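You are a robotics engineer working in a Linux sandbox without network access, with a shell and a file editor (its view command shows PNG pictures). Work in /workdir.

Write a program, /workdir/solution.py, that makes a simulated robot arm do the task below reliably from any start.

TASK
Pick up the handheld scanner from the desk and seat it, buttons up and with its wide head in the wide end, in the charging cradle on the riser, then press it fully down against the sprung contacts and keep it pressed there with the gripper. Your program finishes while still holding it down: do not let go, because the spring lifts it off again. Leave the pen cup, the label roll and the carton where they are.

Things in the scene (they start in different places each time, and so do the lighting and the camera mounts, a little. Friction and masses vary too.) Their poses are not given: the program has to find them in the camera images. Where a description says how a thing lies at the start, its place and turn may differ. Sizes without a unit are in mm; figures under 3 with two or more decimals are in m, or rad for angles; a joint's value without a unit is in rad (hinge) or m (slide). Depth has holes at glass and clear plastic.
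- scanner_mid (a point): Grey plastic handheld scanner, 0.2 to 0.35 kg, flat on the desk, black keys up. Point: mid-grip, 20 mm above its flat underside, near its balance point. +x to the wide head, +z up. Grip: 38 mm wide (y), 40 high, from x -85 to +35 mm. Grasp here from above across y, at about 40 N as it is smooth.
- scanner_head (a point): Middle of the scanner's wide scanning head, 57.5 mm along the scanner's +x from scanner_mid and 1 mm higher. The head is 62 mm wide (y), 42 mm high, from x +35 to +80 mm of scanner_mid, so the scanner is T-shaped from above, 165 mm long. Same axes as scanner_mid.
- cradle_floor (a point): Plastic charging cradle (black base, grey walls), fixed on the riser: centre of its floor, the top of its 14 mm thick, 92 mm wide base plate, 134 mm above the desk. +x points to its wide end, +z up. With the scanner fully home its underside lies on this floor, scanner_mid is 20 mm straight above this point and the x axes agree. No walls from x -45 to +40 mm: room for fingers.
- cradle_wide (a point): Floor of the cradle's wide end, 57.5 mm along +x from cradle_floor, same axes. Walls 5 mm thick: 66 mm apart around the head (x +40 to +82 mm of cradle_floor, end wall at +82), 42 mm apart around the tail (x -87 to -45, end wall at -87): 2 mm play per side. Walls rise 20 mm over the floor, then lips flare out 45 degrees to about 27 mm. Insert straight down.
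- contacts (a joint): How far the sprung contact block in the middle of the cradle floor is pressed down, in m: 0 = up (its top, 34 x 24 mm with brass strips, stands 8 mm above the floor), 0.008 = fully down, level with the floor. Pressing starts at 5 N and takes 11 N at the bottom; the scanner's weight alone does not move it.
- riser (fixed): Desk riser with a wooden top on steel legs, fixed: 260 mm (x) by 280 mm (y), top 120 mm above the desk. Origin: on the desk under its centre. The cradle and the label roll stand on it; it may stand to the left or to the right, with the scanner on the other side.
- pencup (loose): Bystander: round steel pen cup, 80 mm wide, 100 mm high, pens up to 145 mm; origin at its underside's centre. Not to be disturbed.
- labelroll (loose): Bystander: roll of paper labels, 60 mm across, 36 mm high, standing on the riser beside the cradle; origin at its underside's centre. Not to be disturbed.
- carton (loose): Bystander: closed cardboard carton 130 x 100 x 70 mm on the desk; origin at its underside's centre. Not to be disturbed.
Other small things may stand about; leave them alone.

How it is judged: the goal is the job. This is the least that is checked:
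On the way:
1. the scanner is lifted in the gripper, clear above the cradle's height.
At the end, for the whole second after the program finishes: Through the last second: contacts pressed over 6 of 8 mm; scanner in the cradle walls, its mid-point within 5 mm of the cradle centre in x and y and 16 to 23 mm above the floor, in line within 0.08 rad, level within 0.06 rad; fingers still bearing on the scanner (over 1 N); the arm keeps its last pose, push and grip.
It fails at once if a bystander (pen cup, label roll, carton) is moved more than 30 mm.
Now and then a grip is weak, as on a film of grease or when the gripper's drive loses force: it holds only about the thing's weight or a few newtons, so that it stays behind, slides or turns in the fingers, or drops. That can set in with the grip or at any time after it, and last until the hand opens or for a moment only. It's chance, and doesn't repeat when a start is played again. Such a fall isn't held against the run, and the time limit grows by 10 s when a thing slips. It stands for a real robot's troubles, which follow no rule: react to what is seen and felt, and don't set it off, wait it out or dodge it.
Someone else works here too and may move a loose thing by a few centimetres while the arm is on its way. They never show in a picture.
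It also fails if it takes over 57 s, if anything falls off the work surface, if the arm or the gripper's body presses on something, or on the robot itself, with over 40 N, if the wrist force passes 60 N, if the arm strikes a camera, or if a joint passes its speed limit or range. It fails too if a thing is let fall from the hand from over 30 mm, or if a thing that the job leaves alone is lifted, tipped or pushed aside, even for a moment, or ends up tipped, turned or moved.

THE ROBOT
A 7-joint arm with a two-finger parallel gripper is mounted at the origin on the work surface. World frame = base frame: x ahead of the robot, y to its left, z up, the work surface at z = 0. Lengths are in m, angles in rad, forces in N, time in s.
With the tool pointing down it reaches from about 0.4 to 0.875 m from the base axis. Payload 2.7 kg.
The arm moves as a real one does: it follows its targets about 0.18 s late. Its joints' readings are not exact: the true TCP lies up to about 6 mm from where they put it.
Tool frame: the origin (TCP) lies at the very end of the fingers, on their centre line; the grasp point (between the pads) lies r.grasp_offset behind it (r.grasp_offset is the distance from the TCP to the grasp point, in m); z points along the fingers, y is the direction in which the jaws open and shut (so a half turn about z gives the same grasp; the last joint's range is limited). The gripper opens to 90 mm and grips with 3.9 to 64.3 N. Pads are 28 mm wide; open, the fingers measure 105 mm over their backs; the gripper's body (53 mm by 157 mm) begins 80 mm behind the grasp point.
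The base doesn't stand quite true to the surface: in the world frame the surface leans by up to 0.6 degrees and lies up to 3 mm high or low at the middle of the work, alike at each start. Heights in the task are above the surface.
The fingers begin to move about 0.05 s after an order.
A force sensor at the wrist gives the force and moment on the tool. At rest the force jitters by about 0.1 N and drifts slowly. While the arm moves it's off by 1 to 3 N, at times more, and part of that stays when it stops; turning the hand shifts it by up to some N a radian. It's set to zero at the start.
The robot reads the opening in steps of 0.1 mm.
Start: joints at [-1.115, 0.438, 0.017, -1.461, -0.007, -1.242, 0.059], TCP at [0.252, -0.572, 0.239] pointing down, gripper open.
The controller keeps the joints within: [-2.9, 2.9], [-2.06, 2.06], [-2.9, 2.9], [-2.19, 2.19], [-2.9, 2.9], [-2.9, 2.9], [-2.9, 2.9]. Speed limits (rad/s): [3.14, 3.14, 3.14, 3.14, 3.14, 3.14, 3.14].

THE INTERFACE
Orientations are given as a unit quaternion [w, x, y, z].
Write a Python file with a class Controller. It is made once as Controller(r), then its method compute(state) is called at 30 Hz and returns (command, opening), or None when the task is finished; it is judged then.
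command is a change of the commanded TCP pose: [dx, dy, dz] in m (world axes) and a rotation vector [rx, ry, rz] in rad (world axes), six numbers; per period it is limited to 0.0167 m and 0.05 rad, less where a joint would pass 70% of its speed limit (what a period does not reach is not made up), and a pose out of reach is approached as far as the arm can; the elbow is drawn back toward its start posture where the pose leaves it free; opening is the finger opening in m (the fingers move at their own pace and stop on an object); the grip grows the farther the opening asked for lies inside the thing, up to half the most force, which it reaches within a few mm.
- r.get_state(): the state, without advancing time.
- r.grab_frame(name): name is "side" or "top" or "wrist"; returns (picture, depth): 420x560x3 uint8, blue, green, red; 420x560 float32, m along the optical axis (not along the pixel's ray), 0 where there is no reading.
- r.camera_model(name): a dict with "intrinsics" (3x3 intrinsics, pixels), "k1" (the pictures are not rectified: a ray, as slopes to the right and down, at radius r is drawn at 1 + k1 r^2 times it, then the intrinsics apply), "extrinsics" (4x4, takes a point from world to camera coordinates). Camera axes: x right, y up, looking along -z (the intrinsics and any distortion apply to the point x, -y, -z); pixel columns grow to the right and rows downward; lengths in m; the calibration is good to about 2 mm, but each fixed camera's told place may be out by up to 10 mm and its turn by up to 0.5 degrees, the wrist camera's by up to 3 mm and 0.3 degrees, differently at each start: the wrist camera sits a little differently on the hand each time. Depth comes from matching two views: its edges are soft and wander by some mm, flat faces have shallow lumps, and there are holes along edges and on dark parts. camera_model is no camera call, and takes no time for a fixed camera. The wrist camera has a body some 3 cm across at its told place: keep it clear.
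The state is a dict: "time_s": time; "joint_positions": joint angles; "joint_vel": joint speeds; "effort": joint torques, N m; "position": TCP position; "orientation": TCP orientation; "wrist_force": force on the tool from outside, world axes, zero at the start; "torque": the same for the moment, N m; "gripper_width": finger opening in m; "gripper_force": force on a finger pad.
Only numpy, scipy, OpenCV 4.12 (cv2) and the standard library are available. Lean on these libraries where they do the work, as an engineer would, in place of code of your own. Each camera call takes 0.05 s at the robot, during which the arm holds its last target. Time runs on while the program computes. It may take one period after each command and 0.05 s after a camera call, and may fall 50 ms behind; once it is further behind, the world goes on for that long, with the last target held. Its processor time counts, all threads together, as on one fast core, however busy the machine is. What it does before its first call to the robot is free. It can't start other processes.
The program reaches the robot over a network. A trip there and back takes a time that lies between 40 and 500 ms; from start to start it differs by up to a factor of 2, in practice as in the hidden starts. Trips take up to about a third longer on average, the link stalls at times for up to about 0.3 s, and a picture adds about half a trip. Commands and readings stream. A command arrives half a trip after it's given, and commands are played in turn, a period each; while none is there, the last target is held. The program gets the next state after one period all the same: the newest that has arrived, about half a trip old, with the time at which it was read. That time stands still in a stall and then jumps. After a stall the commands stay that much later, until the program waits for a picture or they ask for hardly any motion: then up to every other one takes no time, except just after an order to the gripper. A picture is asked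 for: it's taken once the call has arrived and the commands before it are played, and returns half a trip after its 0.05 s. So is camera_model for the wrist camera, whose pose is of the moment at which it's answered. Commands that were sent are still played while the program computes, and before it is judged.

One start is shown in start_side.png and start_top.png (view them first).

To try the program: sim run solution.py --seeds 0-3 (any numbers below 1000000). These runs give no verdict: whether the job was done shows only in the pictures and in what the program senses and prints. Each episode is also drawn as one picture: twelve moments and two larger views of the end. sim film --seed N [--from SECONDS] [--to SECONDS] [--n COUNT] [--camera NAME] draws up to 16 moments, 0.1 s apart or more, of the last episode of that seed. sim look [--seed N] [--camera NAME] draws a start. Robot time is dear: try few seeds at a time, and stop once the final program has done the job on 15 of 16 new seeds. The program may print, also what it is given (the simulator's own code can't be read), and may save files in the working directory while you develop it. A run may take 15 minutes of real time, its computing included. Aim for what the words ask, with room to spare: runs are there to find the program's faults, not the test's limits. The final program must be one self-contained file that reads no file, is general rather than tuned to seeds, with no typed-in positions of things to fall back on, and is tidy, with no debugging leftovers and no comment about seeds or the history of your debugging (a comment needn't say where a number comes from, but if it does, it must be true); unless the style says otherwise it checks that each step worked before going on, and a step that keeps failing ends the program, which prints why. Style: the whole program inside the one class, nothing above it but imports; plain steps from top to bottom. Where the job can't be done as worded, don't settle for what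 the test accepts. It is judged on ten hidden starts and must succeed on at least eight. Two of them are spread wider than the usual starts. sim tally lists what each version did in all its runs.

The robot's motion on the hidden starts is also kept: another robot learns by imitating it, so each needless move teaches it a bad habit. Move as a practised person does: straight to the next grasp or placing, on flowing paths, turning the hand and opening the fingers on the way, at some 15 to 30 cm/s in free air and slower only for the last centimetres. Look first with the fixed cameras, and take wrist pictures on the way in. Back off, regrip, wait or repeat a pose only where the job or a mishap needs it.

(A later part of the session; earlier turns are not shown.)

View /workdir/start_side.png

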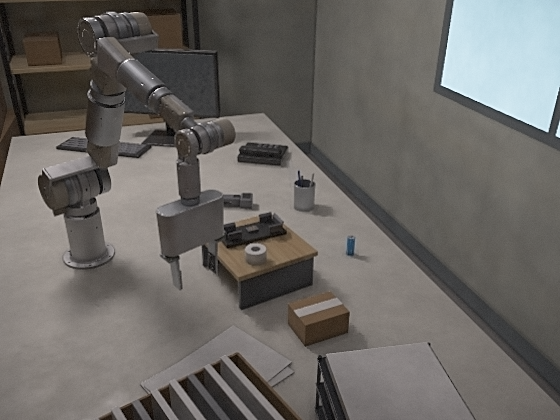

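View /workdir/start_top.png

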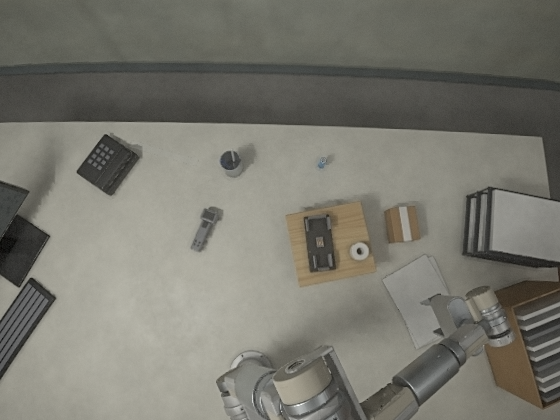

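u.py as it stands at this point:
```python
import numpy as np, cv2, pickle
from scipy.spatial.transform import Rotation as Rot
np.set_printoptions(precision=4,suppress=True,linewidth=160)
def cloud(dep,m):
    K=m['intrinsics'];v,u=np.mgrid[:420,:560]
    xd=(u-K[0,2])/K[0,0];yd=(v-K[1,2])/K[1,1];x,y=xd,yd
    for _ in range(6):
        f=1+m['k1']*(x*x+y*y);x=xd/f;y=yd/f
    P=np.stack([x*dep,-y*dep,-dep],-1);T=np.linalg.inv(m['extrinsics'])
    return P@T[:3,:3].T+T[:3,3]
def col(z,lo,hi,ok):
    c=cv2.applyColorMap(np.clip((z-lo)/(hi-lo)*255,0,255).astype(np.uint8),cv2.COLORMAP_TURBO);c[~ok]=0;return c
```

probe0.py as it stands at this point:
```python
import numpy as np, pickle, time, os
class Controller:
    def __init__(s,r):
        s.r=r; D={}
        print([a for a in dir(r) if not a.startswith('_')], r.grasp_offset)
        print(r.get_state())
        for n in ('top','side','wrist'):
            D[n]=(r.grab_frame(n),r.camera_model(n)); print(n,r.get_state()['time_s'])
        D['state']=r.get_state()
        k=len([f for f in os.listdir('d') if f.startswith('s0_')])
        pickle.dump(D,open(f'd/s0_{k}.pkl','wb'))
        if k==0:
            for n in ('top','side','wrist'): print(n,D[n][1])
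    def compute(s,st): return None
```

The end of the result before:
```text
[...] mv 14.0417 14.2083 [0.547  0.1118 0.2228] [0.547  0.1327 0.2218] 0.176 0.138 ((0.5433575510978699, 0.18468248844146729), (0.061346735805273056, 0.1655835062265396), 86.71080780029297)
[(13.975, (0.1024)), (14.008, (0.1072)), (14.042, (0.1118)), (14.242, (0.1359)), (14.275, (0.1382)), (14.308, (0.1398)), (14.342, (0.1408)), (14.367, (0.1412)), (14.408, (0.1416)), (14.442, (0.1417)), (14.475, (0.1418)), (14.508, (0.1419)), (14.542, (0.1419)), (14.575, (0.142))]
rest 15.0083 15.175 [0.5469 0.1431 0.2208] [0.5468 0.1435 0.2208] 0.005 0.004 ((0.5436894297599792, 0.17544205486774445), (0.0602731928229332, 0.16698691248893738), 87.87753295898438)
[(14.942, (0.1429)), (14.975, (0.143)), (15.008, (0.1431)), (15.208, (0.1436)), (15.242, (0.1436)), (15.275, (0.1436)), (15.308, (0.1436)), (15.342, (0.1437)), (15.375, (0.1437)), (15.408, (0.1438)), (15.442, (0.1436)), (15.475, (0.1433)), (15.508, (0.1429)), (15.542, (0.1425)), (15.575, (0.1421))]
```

```bash
cd /workdir; cat > meas.py <<'E'
from u import *
for f,tags in (('450',('s22','s0.14','s0.08','s0','grip')),('458',('s0.14','s0.08','grip'))):
  log,pics=pickle.load(open(f'd/p1_{f}.pkl','rb'))
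  for tag,(im,dep),m,a,b,c in pics[1:]:
    if tag in tags:
        P=cloud(dep,m);k=(dep>0)&(abs(P[...,2])<.015);Q=P[k];A=np.c_[Q[:,:2],np.ones(len(Q))];kk=np.ones(len(Q),bool)
        for t in (.003,.0015,.001): cc=np.linalg.lstsq(A[kk],Q[kk,2],rcond=None)[0];kk=abs(A@cc-Q[:,2])<t
        h=P[...,2]-P[...,:2]@cc[:2]-cc[2]
        k=(dep>0)&(h>.035)&(h<.046)&(np.linalg.norm(P[...,:2]-b['position'][:2],axis=-1)<.12)
        k=cv2.morphologyEx(cv2.medianBlur(k.astype(np.uint8),3),cv2.MORPH_OPEN,np.ones((7,7)))
        n,lab=cv2.connectedComponents(k);k=(lab==np.bincount(lab.ravel())[1:].argmax()+1)&(dep>0)
        Q=P[k][:,:2];R=Rot.from_quat(b['orientation'],scalar_first=True).as_matrix()
        ax=np.linalg.eigh(np.cov(Q.T))[1][:,1];ax*=np.sign(ax@R[:2,0]);u=Q@ax;u+=.08-np.percentile(u,99.9);v=(Q-Q.mean(0))@[-ax[1],ax[0]]
        print(f,tag,cc,' '.join('%.1f'%(1e3*np.median(h[k][s])) if (s:=(abs(u-x)<.004)&(abs(v)<.008)).any() else '-' for x in np.arange(-.08,.08,.008)), u.min().round(4))
E
python3 meas.py
```

```text
450 s22 [-0.0008  0.0033 -0.0001] 39.1 39.6 40.5 40.0 40.7 40.1 40.0 39.8 40.0 40.1 39.8 40.9 42.0 42.2 40.6 41.7 43.2 43.3 43.1 42.8 -0.0809
450 s0.14 [-0.0021  0.0022 -0.0002] 39.7 40.1 40.5 40.3 40.3 39.8 39.8 40.0 39.9 39.8 39.9 41.1 42.0 41.9 40.5 41.1 42.9 43.1 43.2 42.7 -0.0844
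450 s0.08 [-0.002   0.002  -0.0003] - - - 40.1 40.5 39.9 39.8 39.9 39.7 39.8 40.0 40.4 42.0 42.0 41.0 41.1 42.9 43.2 43.1 42.7 -0.06
450 s0 [-0.0018  0.0026 -0.0006] - - - - - - - 40.2 40.1 40.1 40.0 40.8 42.0 42.0 40.5 41.7 43.0 43.0 43.0 42.7 -0.0221
450 grip [-0.0008  0.0034 -0.0009] - - - - - - - 39.9 40.0 40.0 40.0 40.5 42.1 42.0 40.7 41.5 43.1 43.1 43.1 42.8 -0.0213
458 s0.14 [-0.0005 -0.0062 -0.0007] 40.2 40.1 40.8 40.4 40.5 39.9 39.8 40.1 39.9 39.9 39.9 40.5 42.1 42.1 40.7 41.3 43.0 43.1 43.1 42.7 -0.0786
458 s0.08 [-0.0003 -0.0061 -0.0007] - - - - - 40.1 40.0 40.0 39.9 39.9 40.1 41.0 42.0 42.0 40.9 41.7 43.1 43.2 43.0 42.7 -0.044
458 grip [ 0.0001 -0.0057 -0.0007] - - - - - - - - - 40.3 40.2 41.5 42.2 42.2 39.4 41.9 43.1 43.2 43.2 42.8 -0.0085
```

```bash
cd /workdir; cat > solution.py <<'E'
from types import SimpleNamespace

import cv2
import numpy as np
from scipy.optimize import least_squares
from scipy.signal.windows import tukey
from scipy.spatial.transform import Rotation


class Controller:
    """Seats the scanner in its cradle and holds it down.

    A pose is [x, y, z, yaw, pitch, roll]. The hand's frame is the tool frame with z turned
    up; the frames of the scanner and the cradle have their origins on the underside and the
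    floor, so that they coincide when the scanner is home. Steps that move are generators,
    which yield one command a period and return whether they worked.
    """

    PERIOD = 1 / 30
    TRIES = 5

    # Outlines from above, as rectangles (x from, x to, y from, y to).
    SCANNER = np.array([[-85, 35, -19, 19], [35, 80, -31, 31]]) / 1000
    PLATE = np.array([[-101, 96, -46, 46]]) / 1000
    LIPS = np.array([[82, 93, -33, 33], [40, 82, 33, 44], [40, 82, -44, -33],
                     [-98, -87, -21, 21], [-87, -45, 21, 32], [-87, -45, -32, -21]]) / 1000
    # Flat patches of the scanner's top, and their heights.
    FACES = np.array([[-44, 2, -11, 11], [12, 25, -7, 7], [47, 68, -18, 18]]) / 1000
    FACE_HEIGHTS = np.array([0.040, 0.042, 0.043])
    GRIP_WIDTH = 0.038
    RISER_HEIGHT = 0.120
    FLOOR_HEIGHT = 0.134
    LIP_HEIGHT = 0.027

    OPEN, SHUT = 0.076, 0.026
    TIP_HEIGHT = 0.011      # fingertips over the scanner's underside
    CARRY_HEIGHT = 0.23
    SPEED, TURN_RATE = 0.30, 1.35
    PUSH = 16.0             # the contacts take 11 N, the floor the rest
    CELL, CELLS = 0.005, 400

    def __init__(self, r):
        self.r = r
        self.opening = 0.09
        self.steps = self.job()

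    def compute(self, state):
        self.state = state
        command = next(self.steps, None)
        return None if command is None else (command, self.opening)

    # ---------------------------------------------------------------- the job

    def job(self):
        if not self.survey():
            return
        for _ in range(self.TRIES):
            if ((yield from self.reach()) and (yield from self.grasp())
                    and (yield from self.carry()) and (yield from self.seat())):
                print("The scanner is home and held down.")
                return
            yield from self.let_go()
            if not (yield from self.find_again()):
                return
        print(f"Stopping: the scanner is not home after {self.TRIES} tries.")

    def survey(self):
        """Finds the cradle, the scanner and what stands in the way, with the top camera."""
        self.target = self.hand_pose(self.state)
        self.cameras = {name: self.camera(name) for name in ("top", "wrist")}
        self.ground = np.zeros((self.CELLS, self.CELLS), np.float32)
        for _ in range(3):
            view = self.look("top")
            self.cradle = self.find_cradle(view)
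            self.scanner = self.find_scanner(view)
            if self.cradle is not None and self.scanner is not None:
                self.map_ground(view)
                return True
        return self.failed("Stopping: the top camera shows no "
                           + ("cradle." if self.cradle is None else "scanner."))

    def reach(self):
        """Brings the open hand over the scanner and looks at it from there."""
        self.opening = self.OPEN
        hover = np.r_[self.scanner[:3], self.grasp_yaw(), 0, 0]
        hover[2] = max(hover[2] + 0.095, self.ground_near(hover[None], 0.065)[0] + 0.025)
        yield from self.follow(self.route(hover, 0.0))
        yield from self.arrive()
        self.view = self.look("wrist")
        found = self.find_scanner(self.view)
        if found is None:
            return self.failed("The scanner is not under the hand.")
        self.scanner = found
        return True

    def grasp(self):
        goal = self.clear_grasp()
        if goal is None:
            return self.failed("There is no room for the hand around the scanner.")
        self.tare = self.state["wrist_force"]
        path = self.descent(goal)
        if not (yield from self.follow(path[:-3], lambda: self.force()[2] < 7)):
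            yield from self.rise(0.03)
            return self.failed("The fingers met something on the way down.")
        self.opening = self.SHUT
        yield from self.follow(path[-3:])
        firm = 0
        for _ in range(45):
            firm = firm + 1 if self.holding() and self.state["gripper_force"] > 25 else 0
            if firm == 3:
                self.grasp_pose = self.target.copy()
                return True
            yield self.step(self.target)
        return self.failed("The fingers have no firm grip on the scanner.")

    def carry(self):
        """Lifts the scanner over the cradle, a little short so that the far lip stays in view."""
        if self.in_cradle(self.scanner):
            return True
        in_hand = np.linalg.inv(self.matrix(self.target)) @ self.matrix(self.scanner)
        hover = self.pose(self.matrix(self.cradle) @ np.linalg.inv(in_hand), self.place_yaw)
        hover[:2] -= 0.015 * np.array([np.cos(hover[3]), np.sin(hover[3])])
        hover[2:] = self.cradle[2] + 0.070, hover[3], 0, 0

        def over_start():
            return np.linalg.norm(self.state["position"] - self.grasp_pose[:3]) < 0.04

        def safe():
            return self.holding() and (self.state["gripper_force"] > 25 or not over_start())

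        if not (yield from self.follow(self.route(hover, self.CARRY_HEIGHT), safe)):
            if self.holding():
                yield from self.set_down(self.grasp_pose)
            return self.failed("The grip gave way while carrying.")
        yield from self.arrive()
        self.tare = self.state["wrist_force"]
        return True

    def seat(self):
        """Lines the scanner up with the cradle, lowers it, presses it home and checks that."""
        view = self.look("wrist")
        held = self.find_held(view)
        if held is None:
            return self.failed("The scanner is not seen in the hand.")
        cradle = self.refine_cradle(view)
        if cradle is None:
            print("The cradle is hidden from the wrist camera: going by the last sight of it.")
        else:
            self.cradle = cradle
        home = self.pose(self.matrix(self.cradle) @ np.linalg.inv(self.matrix(held))
                         @ self.matrix(view.hand), self.target[3])
        self.scanner = self.cradle.copy()

        entry = home + [0, 0, self.LIP_HEIGHT + 0.007, 0, 0, 0]
        if not self.in_cradle(held):
            entry[2] = min(entry[2], self.target[2])
            if not (yield from self.follow(self.line_up(entry), self.holding)):
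                return self.failed("The scanner fell out over the cradle.")
        if not (yield from self.press(home)):
            return False

        view = self.look("wrist")
        held = self.find_held(view)
        if held is None or not self.holding():
            return self.failed("The scanner is not seen in the hand.")
        rise = held[2] - view.desk @ [held[0], held[1], 1] - self.FLOOR_HEIGHT
        if rise > 0.0018 or not self.in_cradle(held):
            return self.failed(f"The scanner is not home: it stands {rise * 1000:.1f} mm high.")
        return True

    def press(self, home):
        """Goes down until the push is steady, giving way sideways to the cradle's walls."""
        steady = 0
        for _ in range(210):
            force = self.force()
            gap = self.state["position"][2] - home[2]
            if not self.holding() or gap < -0.005:
                return self.failed("The scanner slid in the fingers.")
            steady = steady + 1 if abs(force[2] - self.PUSH - 1) < 3 else 0
            if steady >= 8:
                return gap < 0.005 or self.failed("The scanner is caught on the cradle's walls.")

            goal = self.target.copy()
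            speed = np.clip(0.0007 * (self.PUSH - force[2]), -0.02, 0.011)
            if force[2] < (4 if gap > 0.012 else 12) and goal[2] > home[2] - 0.002:
                speed = max(speed, min(0.04, 3 * (goal[2] - home[2] + 0.005)))
            goal[2] -= speed * self.PERIOD
            # The target never leads by enough to press hard on whatever is met.
            lead = 0.004 if gap > 0.012 and force[2] > 6 else 0.011
            goal[2] = max(goal[2], min(self.state["position"][2] - lead, self.target[2] + 0.01))
            goal[:2] += 0.0007 * self.beyond(force[:2], 2.0) * self.PERIOD
            goal[3] += 0.05 * self.beyond(self.state["torque"][2], 0.12) * self.PERIOD
            yield self.step(goal)
        return self.failed("The push did not become steady.")

    def set_down(self, goal):
        """Lowers a badly held scanner until it rests on something."""
        path = self.descent(goal)
        yield from self.follow(path, lambda: self.holding() and self.force()[2] < 4)
        yield from self.arrive()

    def let_go(self):
        """Takes the push off, opens the hand and frees it."""
        if self.holding() and self.force()[2] > 4:
            here = self.hand_pose(self.state)
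            yield from self.follow([np.r_[self.target[:2], here[2], self.target[3:]]])
        self.opening = self.OPEN
        for _ in range(30):
            if self.state["gripper_width"] > self.OPEN - 0.005:
                break
            yield self.step(self.target)
        clear = self.scanner[2] + 0.095
        if self.target[2] < clear - 0.02:
            yield from self.rise(clear - self.target[2])

    def find_again(self):
        """Looks for a scanner that has slipped or was moved; if need be, from further off."""
        for _ in range(3):
            for name in ("wrist", "top"):
                found = self.find_scanner(self.look(name))
                if found is not None:
                    self.scanner = found
                    return True
            bearing = np.arctan2(self.target[1], self.target[0])
            turn = -0.5 if bearing > -0.3 else 0.9
            aside = [0.45 * np.cos(bearing + turn), 0.45 * np.sin(bearing + turn), 0.28]
            yield from self.follow(self.route(np.r_[aside, bearing + turn, 0, 0], 0.0))
            yield from self.arrive()
        return self.failed("Stopping: the scanner is nowhere to be seen with its keys up.")

    def failed(self, why):
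        print(f"{self.state['time_s']:.1f} s: {why}")
        return False

    # ---------------------------------------------------------------- feeling

    def force(self):
        return self.state["wrist_force"] - self.tare

    def holding(self):
        return (abs(self.state["gripper_width"] - self.GRIP_WIDTH) < 0.004
                and self.state["gripper_force"] > 0.5)

    def in_cradle(self, scanner):
        offset = scanner - self.cradle
        return (np.hypot(*offset[:2]) < 0.008 and offset[2] < 0.016
                and abs(self.wrap(offset[3])) < 0.08)

    # ---------------------------------------------------------------- planning

    def grasp_yaw(self):
        """Of the two ways round to hold the scanner, takes the one that turns the wrist least."""
        bearings = [np.arctan2(p[1], p[0]) for p in (self.target, self.scanner, self.cradle)]
        options = []
        for flip in (0, np.pi):
            for laps in np.ndindex(3, 3):
                twists = self.wrap(np.array([self.scanner[3], self.cradle[3]]) + flip
                                   - bearings[1:]) + 2 * np.pi * (np.array(laps) - 1)
                yaws = twists + bearings[1:]
                strain = np.maximum(abs(twists) - 2.6, 0) @ [12, 16]
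                turning = abs(yaws[0] - self.target[3]) + abs(yaws[1] - yaws[0])
                options.append((turning + strain, *yaws))
        _, yaw, self.place_yaw = min(options)
        return yaw

    def clear_grasp(self):
        """The grasp nearest to a square one at mid-grip that leaves room for fingers and body."""
        scanner = self.matrix(self.scanner)
        points = self.view.points[::3, ::3][self.view.seen[::3, ::3]]
        local = self.into(scanner, points)
        points = points[(local[:, 2] > 0.006) & (self.distance(local, self.SCANNER) > 0.013)]
        flip = np.pi * (np.cos(self.scanner[3] - self.target[3]) < 0)
        for lean in (0, 0.15, -0.15, 0.3, -0.3):
            for shift in (0, -0.015, 0.012, -0.03):
                tip = self.TIP_HEIGHT + 0.025 * abs(lean)
                hand = scanner @ self.matrix([shift, 0.03 * lean, tip, flip, 0, 0])
                hand[:3, :3] = Rotation.from_rotvec(lean * scanner[:3, 0]).as_matrix() @ hand[:3, :3]
                x, y, z = self.into(hand, points).T
                fingers = (abs(x) < 0.018) & (abs(y) < self.OPEN / 2 + 0.013) & (z > -0.003)
                body = (abs(x) < 0.032) & (abs(y) < 0.084) & (z > 0.087)
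                if np.count_nonzero(fingers | body) < 4:
                    return self.pose(hand, self.target[3])
        return None

    def route(self, goal, least_height):
        """One flowing path: up, across and down, overlapping as far as the ground allows."""
        start = self.target
        way = goal - start
        swing = way[3] - self.wrap(np.arctan2(goal[1], goal[0]) - np.arctan2(start[1], start[0]))
        share = self.ease(max(np.hypot(*way[:2]) / self.SPEED, abs(way[3]) / self.TURN_RATE,
                              abs(swing) / 1.6, np.hypot(*way[4:]) / 0.6), 0.45)
        across = start + share[:, None] * way
        middle = (start[:2] + goal[:2]) / 2
        bulge = max(0.40 / np.hypot(*middle) - 1, 0) * middle  # stays out of the base's reach
        across[:, :2] += (4 * share * (1 - share))[:, None] * bulge

        floor = self.ground_near(across, 0.115) + 0.045
        for end in (start, goal):
            moved = np.hypot(*(across - end)[:, :2].T) + 0.09 * abs(across[:, 3] - end[3])
            floor[moved < 0.006] = np.minimum(floor[moved < 0.006], end[2])
        top = max(start[2], goal[2], least_height, floor.max())
        up, before = self.climb(start[2], top, floor, 8 if least_height else 0)
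        down, after = self.climb(goal[2], top, floor[::-1], 7)

        path = np.pad(across, ((before, after), (0, 0)), mode="edge")
        path[:, 2] = top
        path[:len(up), 2] += up - top
        path[len(path) - len(down):, 2] += down[::-1] - top
        return path

    def climb(self, low, top, floor, lead):
        """Heights from low to top, and how many periods they must begin before the way across."""
        options = []
        quickest = (top - low) / 0.25
        for seconds in np.linspace(quickest, max(quickest, 0.5 * len(floor) * self.PERIOD), 5):
            heights = low + (top - low) * self.ease(seconds, 0.35)
            needed = np.searchsorted(heights, floor - 1e-6) - np.arange(len(floor))
            options.append((max(needed.max(), lead, len(heights) - len(floor)), -seconds, heights))
        before, _, heights = min(options, key=lambda option: option[:2])
        return heights, before

    def descent(self, goal):
        """Down to a grasp, slowing all the way, and in line before the fingers are beside it."""
        way = goal - self.target
        lining_up = max(0.4, np.hypot(*way[:2]) / 0.07, np.abs(way[3:]).max() / 0.5)
        count = int(max(abs(way[2]) / 0.075, lining_up / 0.45) / self.PERIOD)
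        time = np.arange(1, count + 1) / count
        path = self.target + self.smooth(time * count * self.PERIOD / lining_up)[:, None] * way
        path[:, 2] = self.target[2] + way[2] * np.sin(np.pi / 2 * time ** 1.3) ** 1.2
        return path

    def line_up(self, goal):
        """Sinks steadily to the goal while easing into line with it."""
        way = goal - self.target
        seconds = max(0.45, np.linalg.norm(way[:3]) / 0.06, np.abs(way[3:]).max() / 0.4)
        time = np.linspace(0, 1, int(seconds / self.PERIOD) + 1)[1:]
        path = self.target + self.smooth(time * 1.15)[:, None] * way
        path[:, 2] = self.target[2] + time * way[2]
        return path

    def ease(self, seconds, ramp):
        """Progress from 0 to 1 per period: `seconds` at full speed, plus soft ends."""
        total = max(seconds + ramp, min(2 * ramp, 2 * np.sqrt(seconds * ramp) + 0.1))
        speed = tukey(int(total / self.PERIOD) + 3, min(1, 2 * ramp / total))[1:-1]
        return np.cumsum(speed) / speed.sum()

    # ---------------------------------------------------------------- moving

    def step(self, pose):
        turn = Rotation.from_euler("ZYX", pose[3:]) * Rotation.from_euler("ZYX", self.target[3:]).inv()
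        command = np.r_[pose[:3] - self.target[:3], turn.as_rotvec()]
        self.target = np.array(pose)
        return command

    def follow(self, path, all_well=lambda: True):
        for pose in path:
            if not all_well():
                return False
            yield self.step(pose)
        return True

    def rise(self, height):
        share = self.ease(height / 0.2, 0.2)
        yield from self.follow(self.target + np.outer(share, [0, 0, height, 0, 0, 0]))

    def arrive(self):
        """Lets the arm catch up sideways; if it stops short, takes that as its target."""
        for waited in range(45):
            pose = self.hand_pose(self.state, self.target[3])
            if np.hypot(*(pose - self.target)[:2]) < 0.006 and abs(pose[3] - self.target[3]) < 0.03:
                return
            if waited > 15 and np.abs(self.state["joint_vel"]).max() < 0.02:
                break
            yield self.step(self.target)
        self.target = pose

    # ---------------------------------------------------------------- seeing

    def camera(self, name):
        """Each pixel's ray, and the camera's place in the world or, for the wrist, on the hand."""
        model = self.r.camera_model(name)
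        pixels = np.mgrid[:420, :560][::-1].reshape(2, -1).T.astype(np.float32)
        slopes = cv2.undistortPoints(pixels, model["intrinsics"], np.array([model["k1"], 0, 0, 0]))
        rays = np.c_[slopes[:, 0] * [1, -1], -np.ones(len(pixels))]
        place = np.linalg.inv(model["extrinsics"])
        if name == "wrist":
            place = np.linalg.inv(self.matrix(self.hand_pose(self.r.get_state()))) @ place
        return rays.reshape(420, 560, 3).astype(np.float32), place

    def look(self, name):
        """A depth picture as world points, with their heights over the desk."""
        before = self.hand_pose(self.r.get_state(), self.target[3])
        _, depth = self.r.grab_frame(name)
        state = self.r.get_state()
        hand = (before + self.hand_pose(state, self.target[3])) / 2
        rays, place = self.cameras[name]
        if name == "wrist":
            place = self.matrix(hand) @ place
        depth = np.where(depth > 0, depth, cv2.medianBlur(depth, 3))
        points = cv2.transform(rays * depth[..., None], place[:3])

        local = cv2.transform(points, np.linalg.inv(self.matrix(hand))[:3])
        x, y, z = abs(local[..., 0]), abs(local[..., 1]), local[..., 2]
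        jaw = state["gripper_width"] / 2
        fingers = (x < 0.02) & (y > jaw - 0.003) & (y < jaw + 0.025) & (z > -0.003)
        body = (x < 0.05) & (y < 0.1) & (z > 0.07)
        hidden = self.grow((depth > 0) & (fingers | body), 4)
        seen = (depth > 0) & ~hidden

        sample = points[::5, ::5][seen[::5, ::5]].astype(float)
        sample[sample[:, 2] > 0.06, 2] -= self.RISER_HEIGHT
        sample = sample[(abs(sample[:, 2]) < 0.022) & (np.hypot(*sample[:, :2].T) < 0.9)]
        desk = self.plane(sample, (0.008, 0.004, 0.002))
        heights = cv2.transform(points, np.array([[-desk[0], -desk[1], 1, -desk[2]]]))
        return SimpleNamespace(points=points, heights=heights, seen=seen, hidden=hidden,
                               desk=desk, hand=hand, local=local, fixed=name != "wrist")

    def map_ground(self, view):
        """A map of how high things stand on the desk, without the scanner and the arm."""
        keep = view.seen & (view.heights > 0.015) & (view.heights < 0.21)
        keep = cv2.erode(keep.astype(np.uint8), np.ones((2, 2), np.uint8)) > 0
        points, heights = view.points[keep], view.heights[keep]
        other = self.distance(self.into(self.matrix(self.scanner), points), self.SCANNER) > 0.02
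        np.maximum.at(self.ground, self.cells(points[other]), heights[other])

    def ground_near(self, points, radius):
        size = 2 * int(radius / self.CELL) + 1
        disc = cv2.getStructuringElement(cv2.MORPH_ELLIPSE, (size, size))
        return cv2.dilate(self.ground, disc)[self.cells(points)].astype(float)

    def cells(self, points):
        index = np.clip(points[..., :2] / self.CELL + self.CELLS // 2, 0, self.CELLS - 1).astype(int)
        return index[..., 0], index[..., 1]

    def find_cradle(self, view):
        """The plate-sized thing on the riser; its lips tell which end is the wide one."""
        rise = view.heights - self.RISER_HEIGHT
        best, best_fit = None, 0.6
        for blob in self.blobs(view.seen & (rise > 0.007) & (rise < 0.06), 400):
            points = view.points[blob][:, :2]
            centre, sides, _ = cv2.minAreaRect(points)
            if abs(max(sides) - 0.21) > 0.05 or not 0.075 < min(sides) < 0.2:
                continue
            outline = self.outline(view, blob, view.hidden)
            starts = self.starts([*centre, self.long_axis(points)], 0.03, 0.01, (-0.3, 0, 0.3))
            pose, fit = self.align([(outline, self.PLATE)], starts, 0.006)
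            if fit > best_fit:
                best, best_fit, lips = pose, fit, view.points[blob & (rise > 0.024)]
        if best is None:
            return None
        x, y, _ = self.into(self.matrix([*best[:2], 0, best[2], 0, 0]), lips).T
        ends = [(side * x > 0.04) & (side * x < 0.075) & (abs(y) < 0.05) for side in (1, -1)]
        if min(end.sum() for end in ends) < 5:
            return None
        if y[ends[0]].std() < y[ends[1]].std():
            best[:2] += 2 * self.PLATE[0, :2].mean() * np.array([np.cos(best[2]), np.sin(best[2])])
            best[2] += np.pi
        return np.r_[best[:2], self.FLOOR_HEIGHT, best[2], 0, 0]

    def refine_cradle(self, view):
        """Fits the parts of the lips and the plate that show around the held scanner."""
        rise = view.heights - self.RISER_HEIGHT
        local = cv2.transform(view.points, np.linalg.inv(self.matrix(self.cradle))[:3])
        near = view.seen & (abs(local[..., 0]) < 0.125) & (abs(local[..., 1]) < 0.07)
        hidden = self.grow(view.hidden | (view.seen & (rise > 0.047)), 4) | self.grow(~near, 2)
        lips = near & (rise > 0.033)
        outlines = [(self.outline(view, lips, hidden), self.LIPS),
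                    (self.outline(view, near & (rise > 0.008), hidden | self.grow(lips, 3)), self.PLATE)]
        if min(len(points) for points, _ in outlines) < 25:
            return None
        pose, fit = self.align(outlines, self.starts(self.cradle[[0, 1, 3]], 0.024, 0.004, [0]), 0.002)
        if fit < 0.6 or abs(pose[2] - self.cradle[3]) > 0.1:
            return None
        frame = self.frame_on(view.desk + [0, 0, self.FLOOR_HEIGHT], pose)
        return self.pose(frame, pose[2])

    def find_scanner(self, view):
        """The best scanner-shaped thing among those that the ground map does not hold."""
        rise = view.heights - self.ground_near(view.points, 0.015)
        mask = view.seen & (rise > 0.016) & (view.heights > 0.026) & (view.heights < 0.23)
        best, best_fit = None, 0.7
        for blob in self.blobs(mask, 150):
            points = view.points[blob][:, :2]
            sides = cv2.minAreaRect(points)[1]
            if 0.06 < max(sides) < 0.2 and 0.025 < min(sides) < 0.1:
                pose, fit = self.fit_scanner(view, blob, self.long_axis(points))
                if fit > best_fit:
                    best, best_fit = pose, fit
        return best

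    def find_held(self, view):
        x, y, z = np.moveaxis(view.local, -1, 0)
        spine = view.seen & (x > 0) & (x < 0.07) & (abs(y) < 0.012) & (z > -0.012) & (z < 0.065)
        if spine.sum() < 500:
            return None
        pose, fit = self.fit_scanner(view, spine, view.hand[3])
        if fit < 0.6:
            return None
        pose[3] = view.hand[3] + np.pi * (np.cos(pose[3] - view.hand[3]) < 0)  # the jaws square it
        return pose

    def fit_scanner(self, view, patch, heading):
        """Grows a patch into a whole top face, and fits the scanner's outline and relief to it."""
        core = ~self.grow(~patch, 2)
        if core.sum() < 30:
            return None, 0
        top = self.plane(view.points[core][::1 if view.fixed else 5], (0.006, 0.003))
        frame = self.frame_on(top, [*view.points[core][:, :2].mean(0), heading])
        flat = cv2.transform(view.points, np.linalg.inv(frame)[:3])
        level = view.seen & (flat[..., 2] > (-0.014 if view.fixed else -0.006)) & (flat[..., 2] < 0.009)
        labels = cv2.connectedComponents(level.astype(np.uint8))[1]
        face = level & np.isin(labels, np.unique(labels[core]))
        hidden = self.grow(view.hidden | (view.seen & (flat[..., 2] > 0.009)), 2)
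        outline = self.outline(view, face, hidden)
        if len(outline) < 60:
            return None, 0
        starts = [[x, 0, yaw] for x in np.arange(-0.07, 0.07, 0.004) for yaw in (0, np.pi)]
        pose, fit = self.align([(self.into(frame, outline), self.SCANNER)], np.array(starts),
                               0.005 if view.fixed else 0.0025)
        frame = frame @ self.matrix([*pose[:2], -self.FACE_HEIGHTS[1], pose[2], 0, 0])

        local = self.into(frame, view.points[face])
        under = np.vstack([local[self.distance(local, box[None]) < 0] - [0, 0, height]
                           for box, height in zip(self.FACES, self.FACE_HEIGHTS)])
        if len(under) < 30:
            return None, 0
        pose = self.pose(frame @ self.frame_on(self.plane(under, (0.003,)), [0, 0, 0]), heading)
        if view.fixed:
            pose[2] -= view.desk @ [pose[0], pose[1], 1]
        return pose, fit

    def outline(self, view, mask, hidden):
        """Points on the rim of a mask, leaving out where something else hides the true rim."""
        contours, _ = cv2.findContours(mask.astype(np.uint8), cv2.RETR_EXTERNAL, cv2.CHAIN_APPROX_NONE)
        columns, rows = np.vstack([np.zeros((0, 1, 2), int), *contours])[:, 0].T
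        keep = ~hidden[rows, columns] & (rows % 419 > 0) & (columns % 559 > 0)
        return view.points[rows[keep], columns[keep]].astype(float)

    def align(self, outlines, starts, tolerance):
        """The [x, y, yaw] that lays shapes on their outlines, and the share of points that fit."""
        def misfit(poses, skip=1):
            x, y, yaw = np.atleast_2d(poses).T[..., None]
            parts = []
            for points, shape in outlines:
                dx, dy = points[::skip, 0] - x, points[::skip, 1] - y
                local = np.stack([np.cos(yaw) * dx + np.sin(yaw) * dy,
                                  np.cos(yaw) * dy - np.sin(yaw) * dx], -1)
                parts.append(self.distance(local, shape))
            return np.hstack(parts)

        start = starts[np.minimum(abs(misfit(starts, 3)), 0.006).sum(1).argmin()]
        result = least_squares(lambda pose: misfit(pose)[0], start, loss="cauchy",
                               f_scale=tolerance / 2, x_scale=[1, 1, 10], ftol=1e-4, max_nfev=20)
        return result.x, np.mean(abs(result.fun) < tolerance)

    # ---------------------------------------------------------------- geometry

    def hand_pose(self, state, near_yaw=0.0):
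        frame = np.eye(4)
        frame[:3, :3] = Rotation.from_quat(state["orientation"], scalar_first=True).as_matrix() * [1, -1, -1]
        frame[:3, 3] = state["position"]
        return self.pose(frame, near_yaw)

    def pose(self, frame, near_yaw):
        yaw, pitch, roll = Rotation.from_matrix(frame[:3, :3]).as_euler("ZYX")
        return np.r_[frame[:3, 3], near_yaw + self.wrap(yaw - near_yaw), pitch, roll]

    @staticmethod
    def matrix(pose):
        frame = np.eye(4)
        frame[:3, :3] = Rotation.from_euler("ZYX", pose[3:]).as_matrix()
        frame[:3, 3] = pose[:3]
        return frame

    @staticmethod
    def frame_on(plane, place):
        """The frame that lies on the plane z = a x + b y + c at [x, y, yaw]."""
        x, y, yaw = place
        ahead = np.array([np.cos(yaw), np.sin(yaw), plane[:2] @ [np.cos(yaw), np.sin(yaw)]])
        up = np.array([-plane[0], -plane[1], 1])
        frame = np.eye(4)
        frame[:3, :3] = np.c_[ahead, np.cross(up, ahead), up]
        frame[:3, :3] /= np.linalg.norm(frame[:3, :3], axis=0)
        frame[:3, 3] = x, y, plane @ [x, y, 1]
        return frame

    @staticmethod
    def plane(points, tolerances):
        """Fits z = a x + b y + c, dropping stray points ever more strictly."""
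        terms = np.c_[points[:, :2], np.ones(len(points))]
        plane = np.linalg.lstsq(terms, points[:, 2], rcond=None)[0]
        for tolerance in tolerances:
            error = abs(terms @ plane - points[:, 2])
            keep = error <= max(tolerance, np.median(error))
            plane = np.linalg.lstsq(terms[keep], points[keep, 2], rcond=None)[0]
        return plane

    @staticmethod
    def into(frame, points):
        return (points - frame[:3, 3]) @ frame[:3, :3]

    @staticmethod
    def distance(points, shape):
        """Signed distance from above to a set of rectangles, negative inside."""
        x, y = points[..., 0], points[..., 1]
        return np.min([np.maximum(np.maximum(x0 - x, x - x1), np.maximum(y0 - y, y - y1))
                       for x0, x1, y0, y1 in shape], axis=0)

    @staticmethod
    def starts(pose, reach, spacing, turns):
        shifts = np.arange(-reach, reach + spacing / 2, spacing)
        return np.stack(np.meshgrid(shifts, shifts, turns), -1).reshape(-1, 3) + pose

    @staticmethod
    def long_axis(points):
        x, y = np.linalg.eigh(np.cov(points.T))[1][:, 1]
        return np.arctan2(y, x)

    @staticmethod
    def blobs(mask, least_pixels):
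        _, labels, stats, _ = cv2.connectedComponentsWithStats(mask.astype(np.uint8))
        return (labels == i for i in np.flatnonzero(stats[:, cv2.CC_STAT_AREA] >= least_pixels) if i)

    @staticmethod
    def grow(mask, pixels):
        return cv2.dilate(mask.astype(np.uint8), np.ones((2 * pixels + 1,) * 2, np.uint8)) > 0

    @staticmethod
    def beyond(value, dead_band):
        return value - np.clip(value, -dead_band, dead_band)

    @staticmethod
    def smooth(time):
        time = np.minimum(time, 1)
        return time * time * (3 - 2 * time)

    @staticmethod
    def wrap(angle):
        return (angle + np.pi) % (2 * np.pi) - np.pi
E
cat > off.py <<'E'
from u import *
import time,glob
from solution import Controller
class R:
    def get_state(s): return s.st
    def camera_model(s,n): return s.m[n]
    def grab_frame(s,n): return s.f[n]
def spy(c):
    al=c.align
    def a(o,s,t):
        r=al(o,s,t);c.fits.append((round(r[1],2),[len(p) for p,_ in o]));return r
    c.align=a;c.fits=[]
def T(f,*a):
    t=time.process_time();r=f(*a);return r,int((time.process_time()-t)*1e3)
if __name__=='__main__':
  cv2.setNumThreads(1)
  for k in range(6):
    D=pickle.load(open(f'd/s0_{k}.pkl','rb'));r=R();r.st=D['state'];r.m={n:D[n][1] for n in('top','wrist')};r.f={n:D[n][0] for n in r.m}
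    c=Controller(r);spy(c);c.state=r.st;print(T(c.survey),c.scanner,c.cradle,c.fits)
    y=c.grasp_yaw();print('   yaws',y,c.place_yaw)
    p,t=T(c.route,np.r_[c.scanner[:2],.095,y,0,0],0);print('   ',len(p)/30,t,abs(np.diff(p,axis=0)).max(0)*30)
    if k in(0,2):
        log,pics=pickle.load(open('d/p1_%d.pkl'%(450 if k==0 else 458),'rb'));cr=c.cradle
        for tag,f,m,a,b,_ in pics[2:]:
            r.st=b;r.f['wrist']=f;c.fits.clear();v,t=T(c.look,'wrist');c.cradle=cr
            if tag[0]=='s': print(tag,t,*T(c.find_scanner,v),v.desk,c.fits)
            else:
                h,t2=T(c.find_held,v)
                print(tag,t,t2,h if h is None else c.pose(np.linalg.inv(c.matrix(v.hand))@c.matrix(h),0),h, T(c.refine_cradle,v) if tag[0] in 'ce' else '',c.fits)
E
OMP_NUM_THREADS=1 python3 off.py | sed 's/np.float64//g'
```

```text
Traceback (most recent call last):
  File "/workdir/off.py", line 19, in <module>
    c=Controller(r);spy(c);c.state=r.st;print(T(c.survey),c.scanner,c.cradle,c.fits)
                                              ~^^^^^^^^^^
  File "/workdir/off.py", line 14, in T
    t=time.process_time();r=f(*a);return r,int((time.process_time()-t)*1e3)
                            ~^^^^
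  File "/workdir/solution.py", line 74, in survey
    self.cradle = self.find_cradle(view)
                  ~~~~~~~~~~~~~~~~^^^^^^
  File "/workdir/solution.py", line 441, in find_cradle
    centre, sides, _ = cv2.minAreaRect(points)
                       ~~~~~~~~~~~~~~~^^^^^^^^
cv2.error: OpenCV(4.12.0) /io/opencv/modules/imgproc/src/convhull.cpp:143: error: (-215:Assertion failed) total >= 0 && (depth == CV_32F || depth == CV_32S) in function 'convexHull'
```

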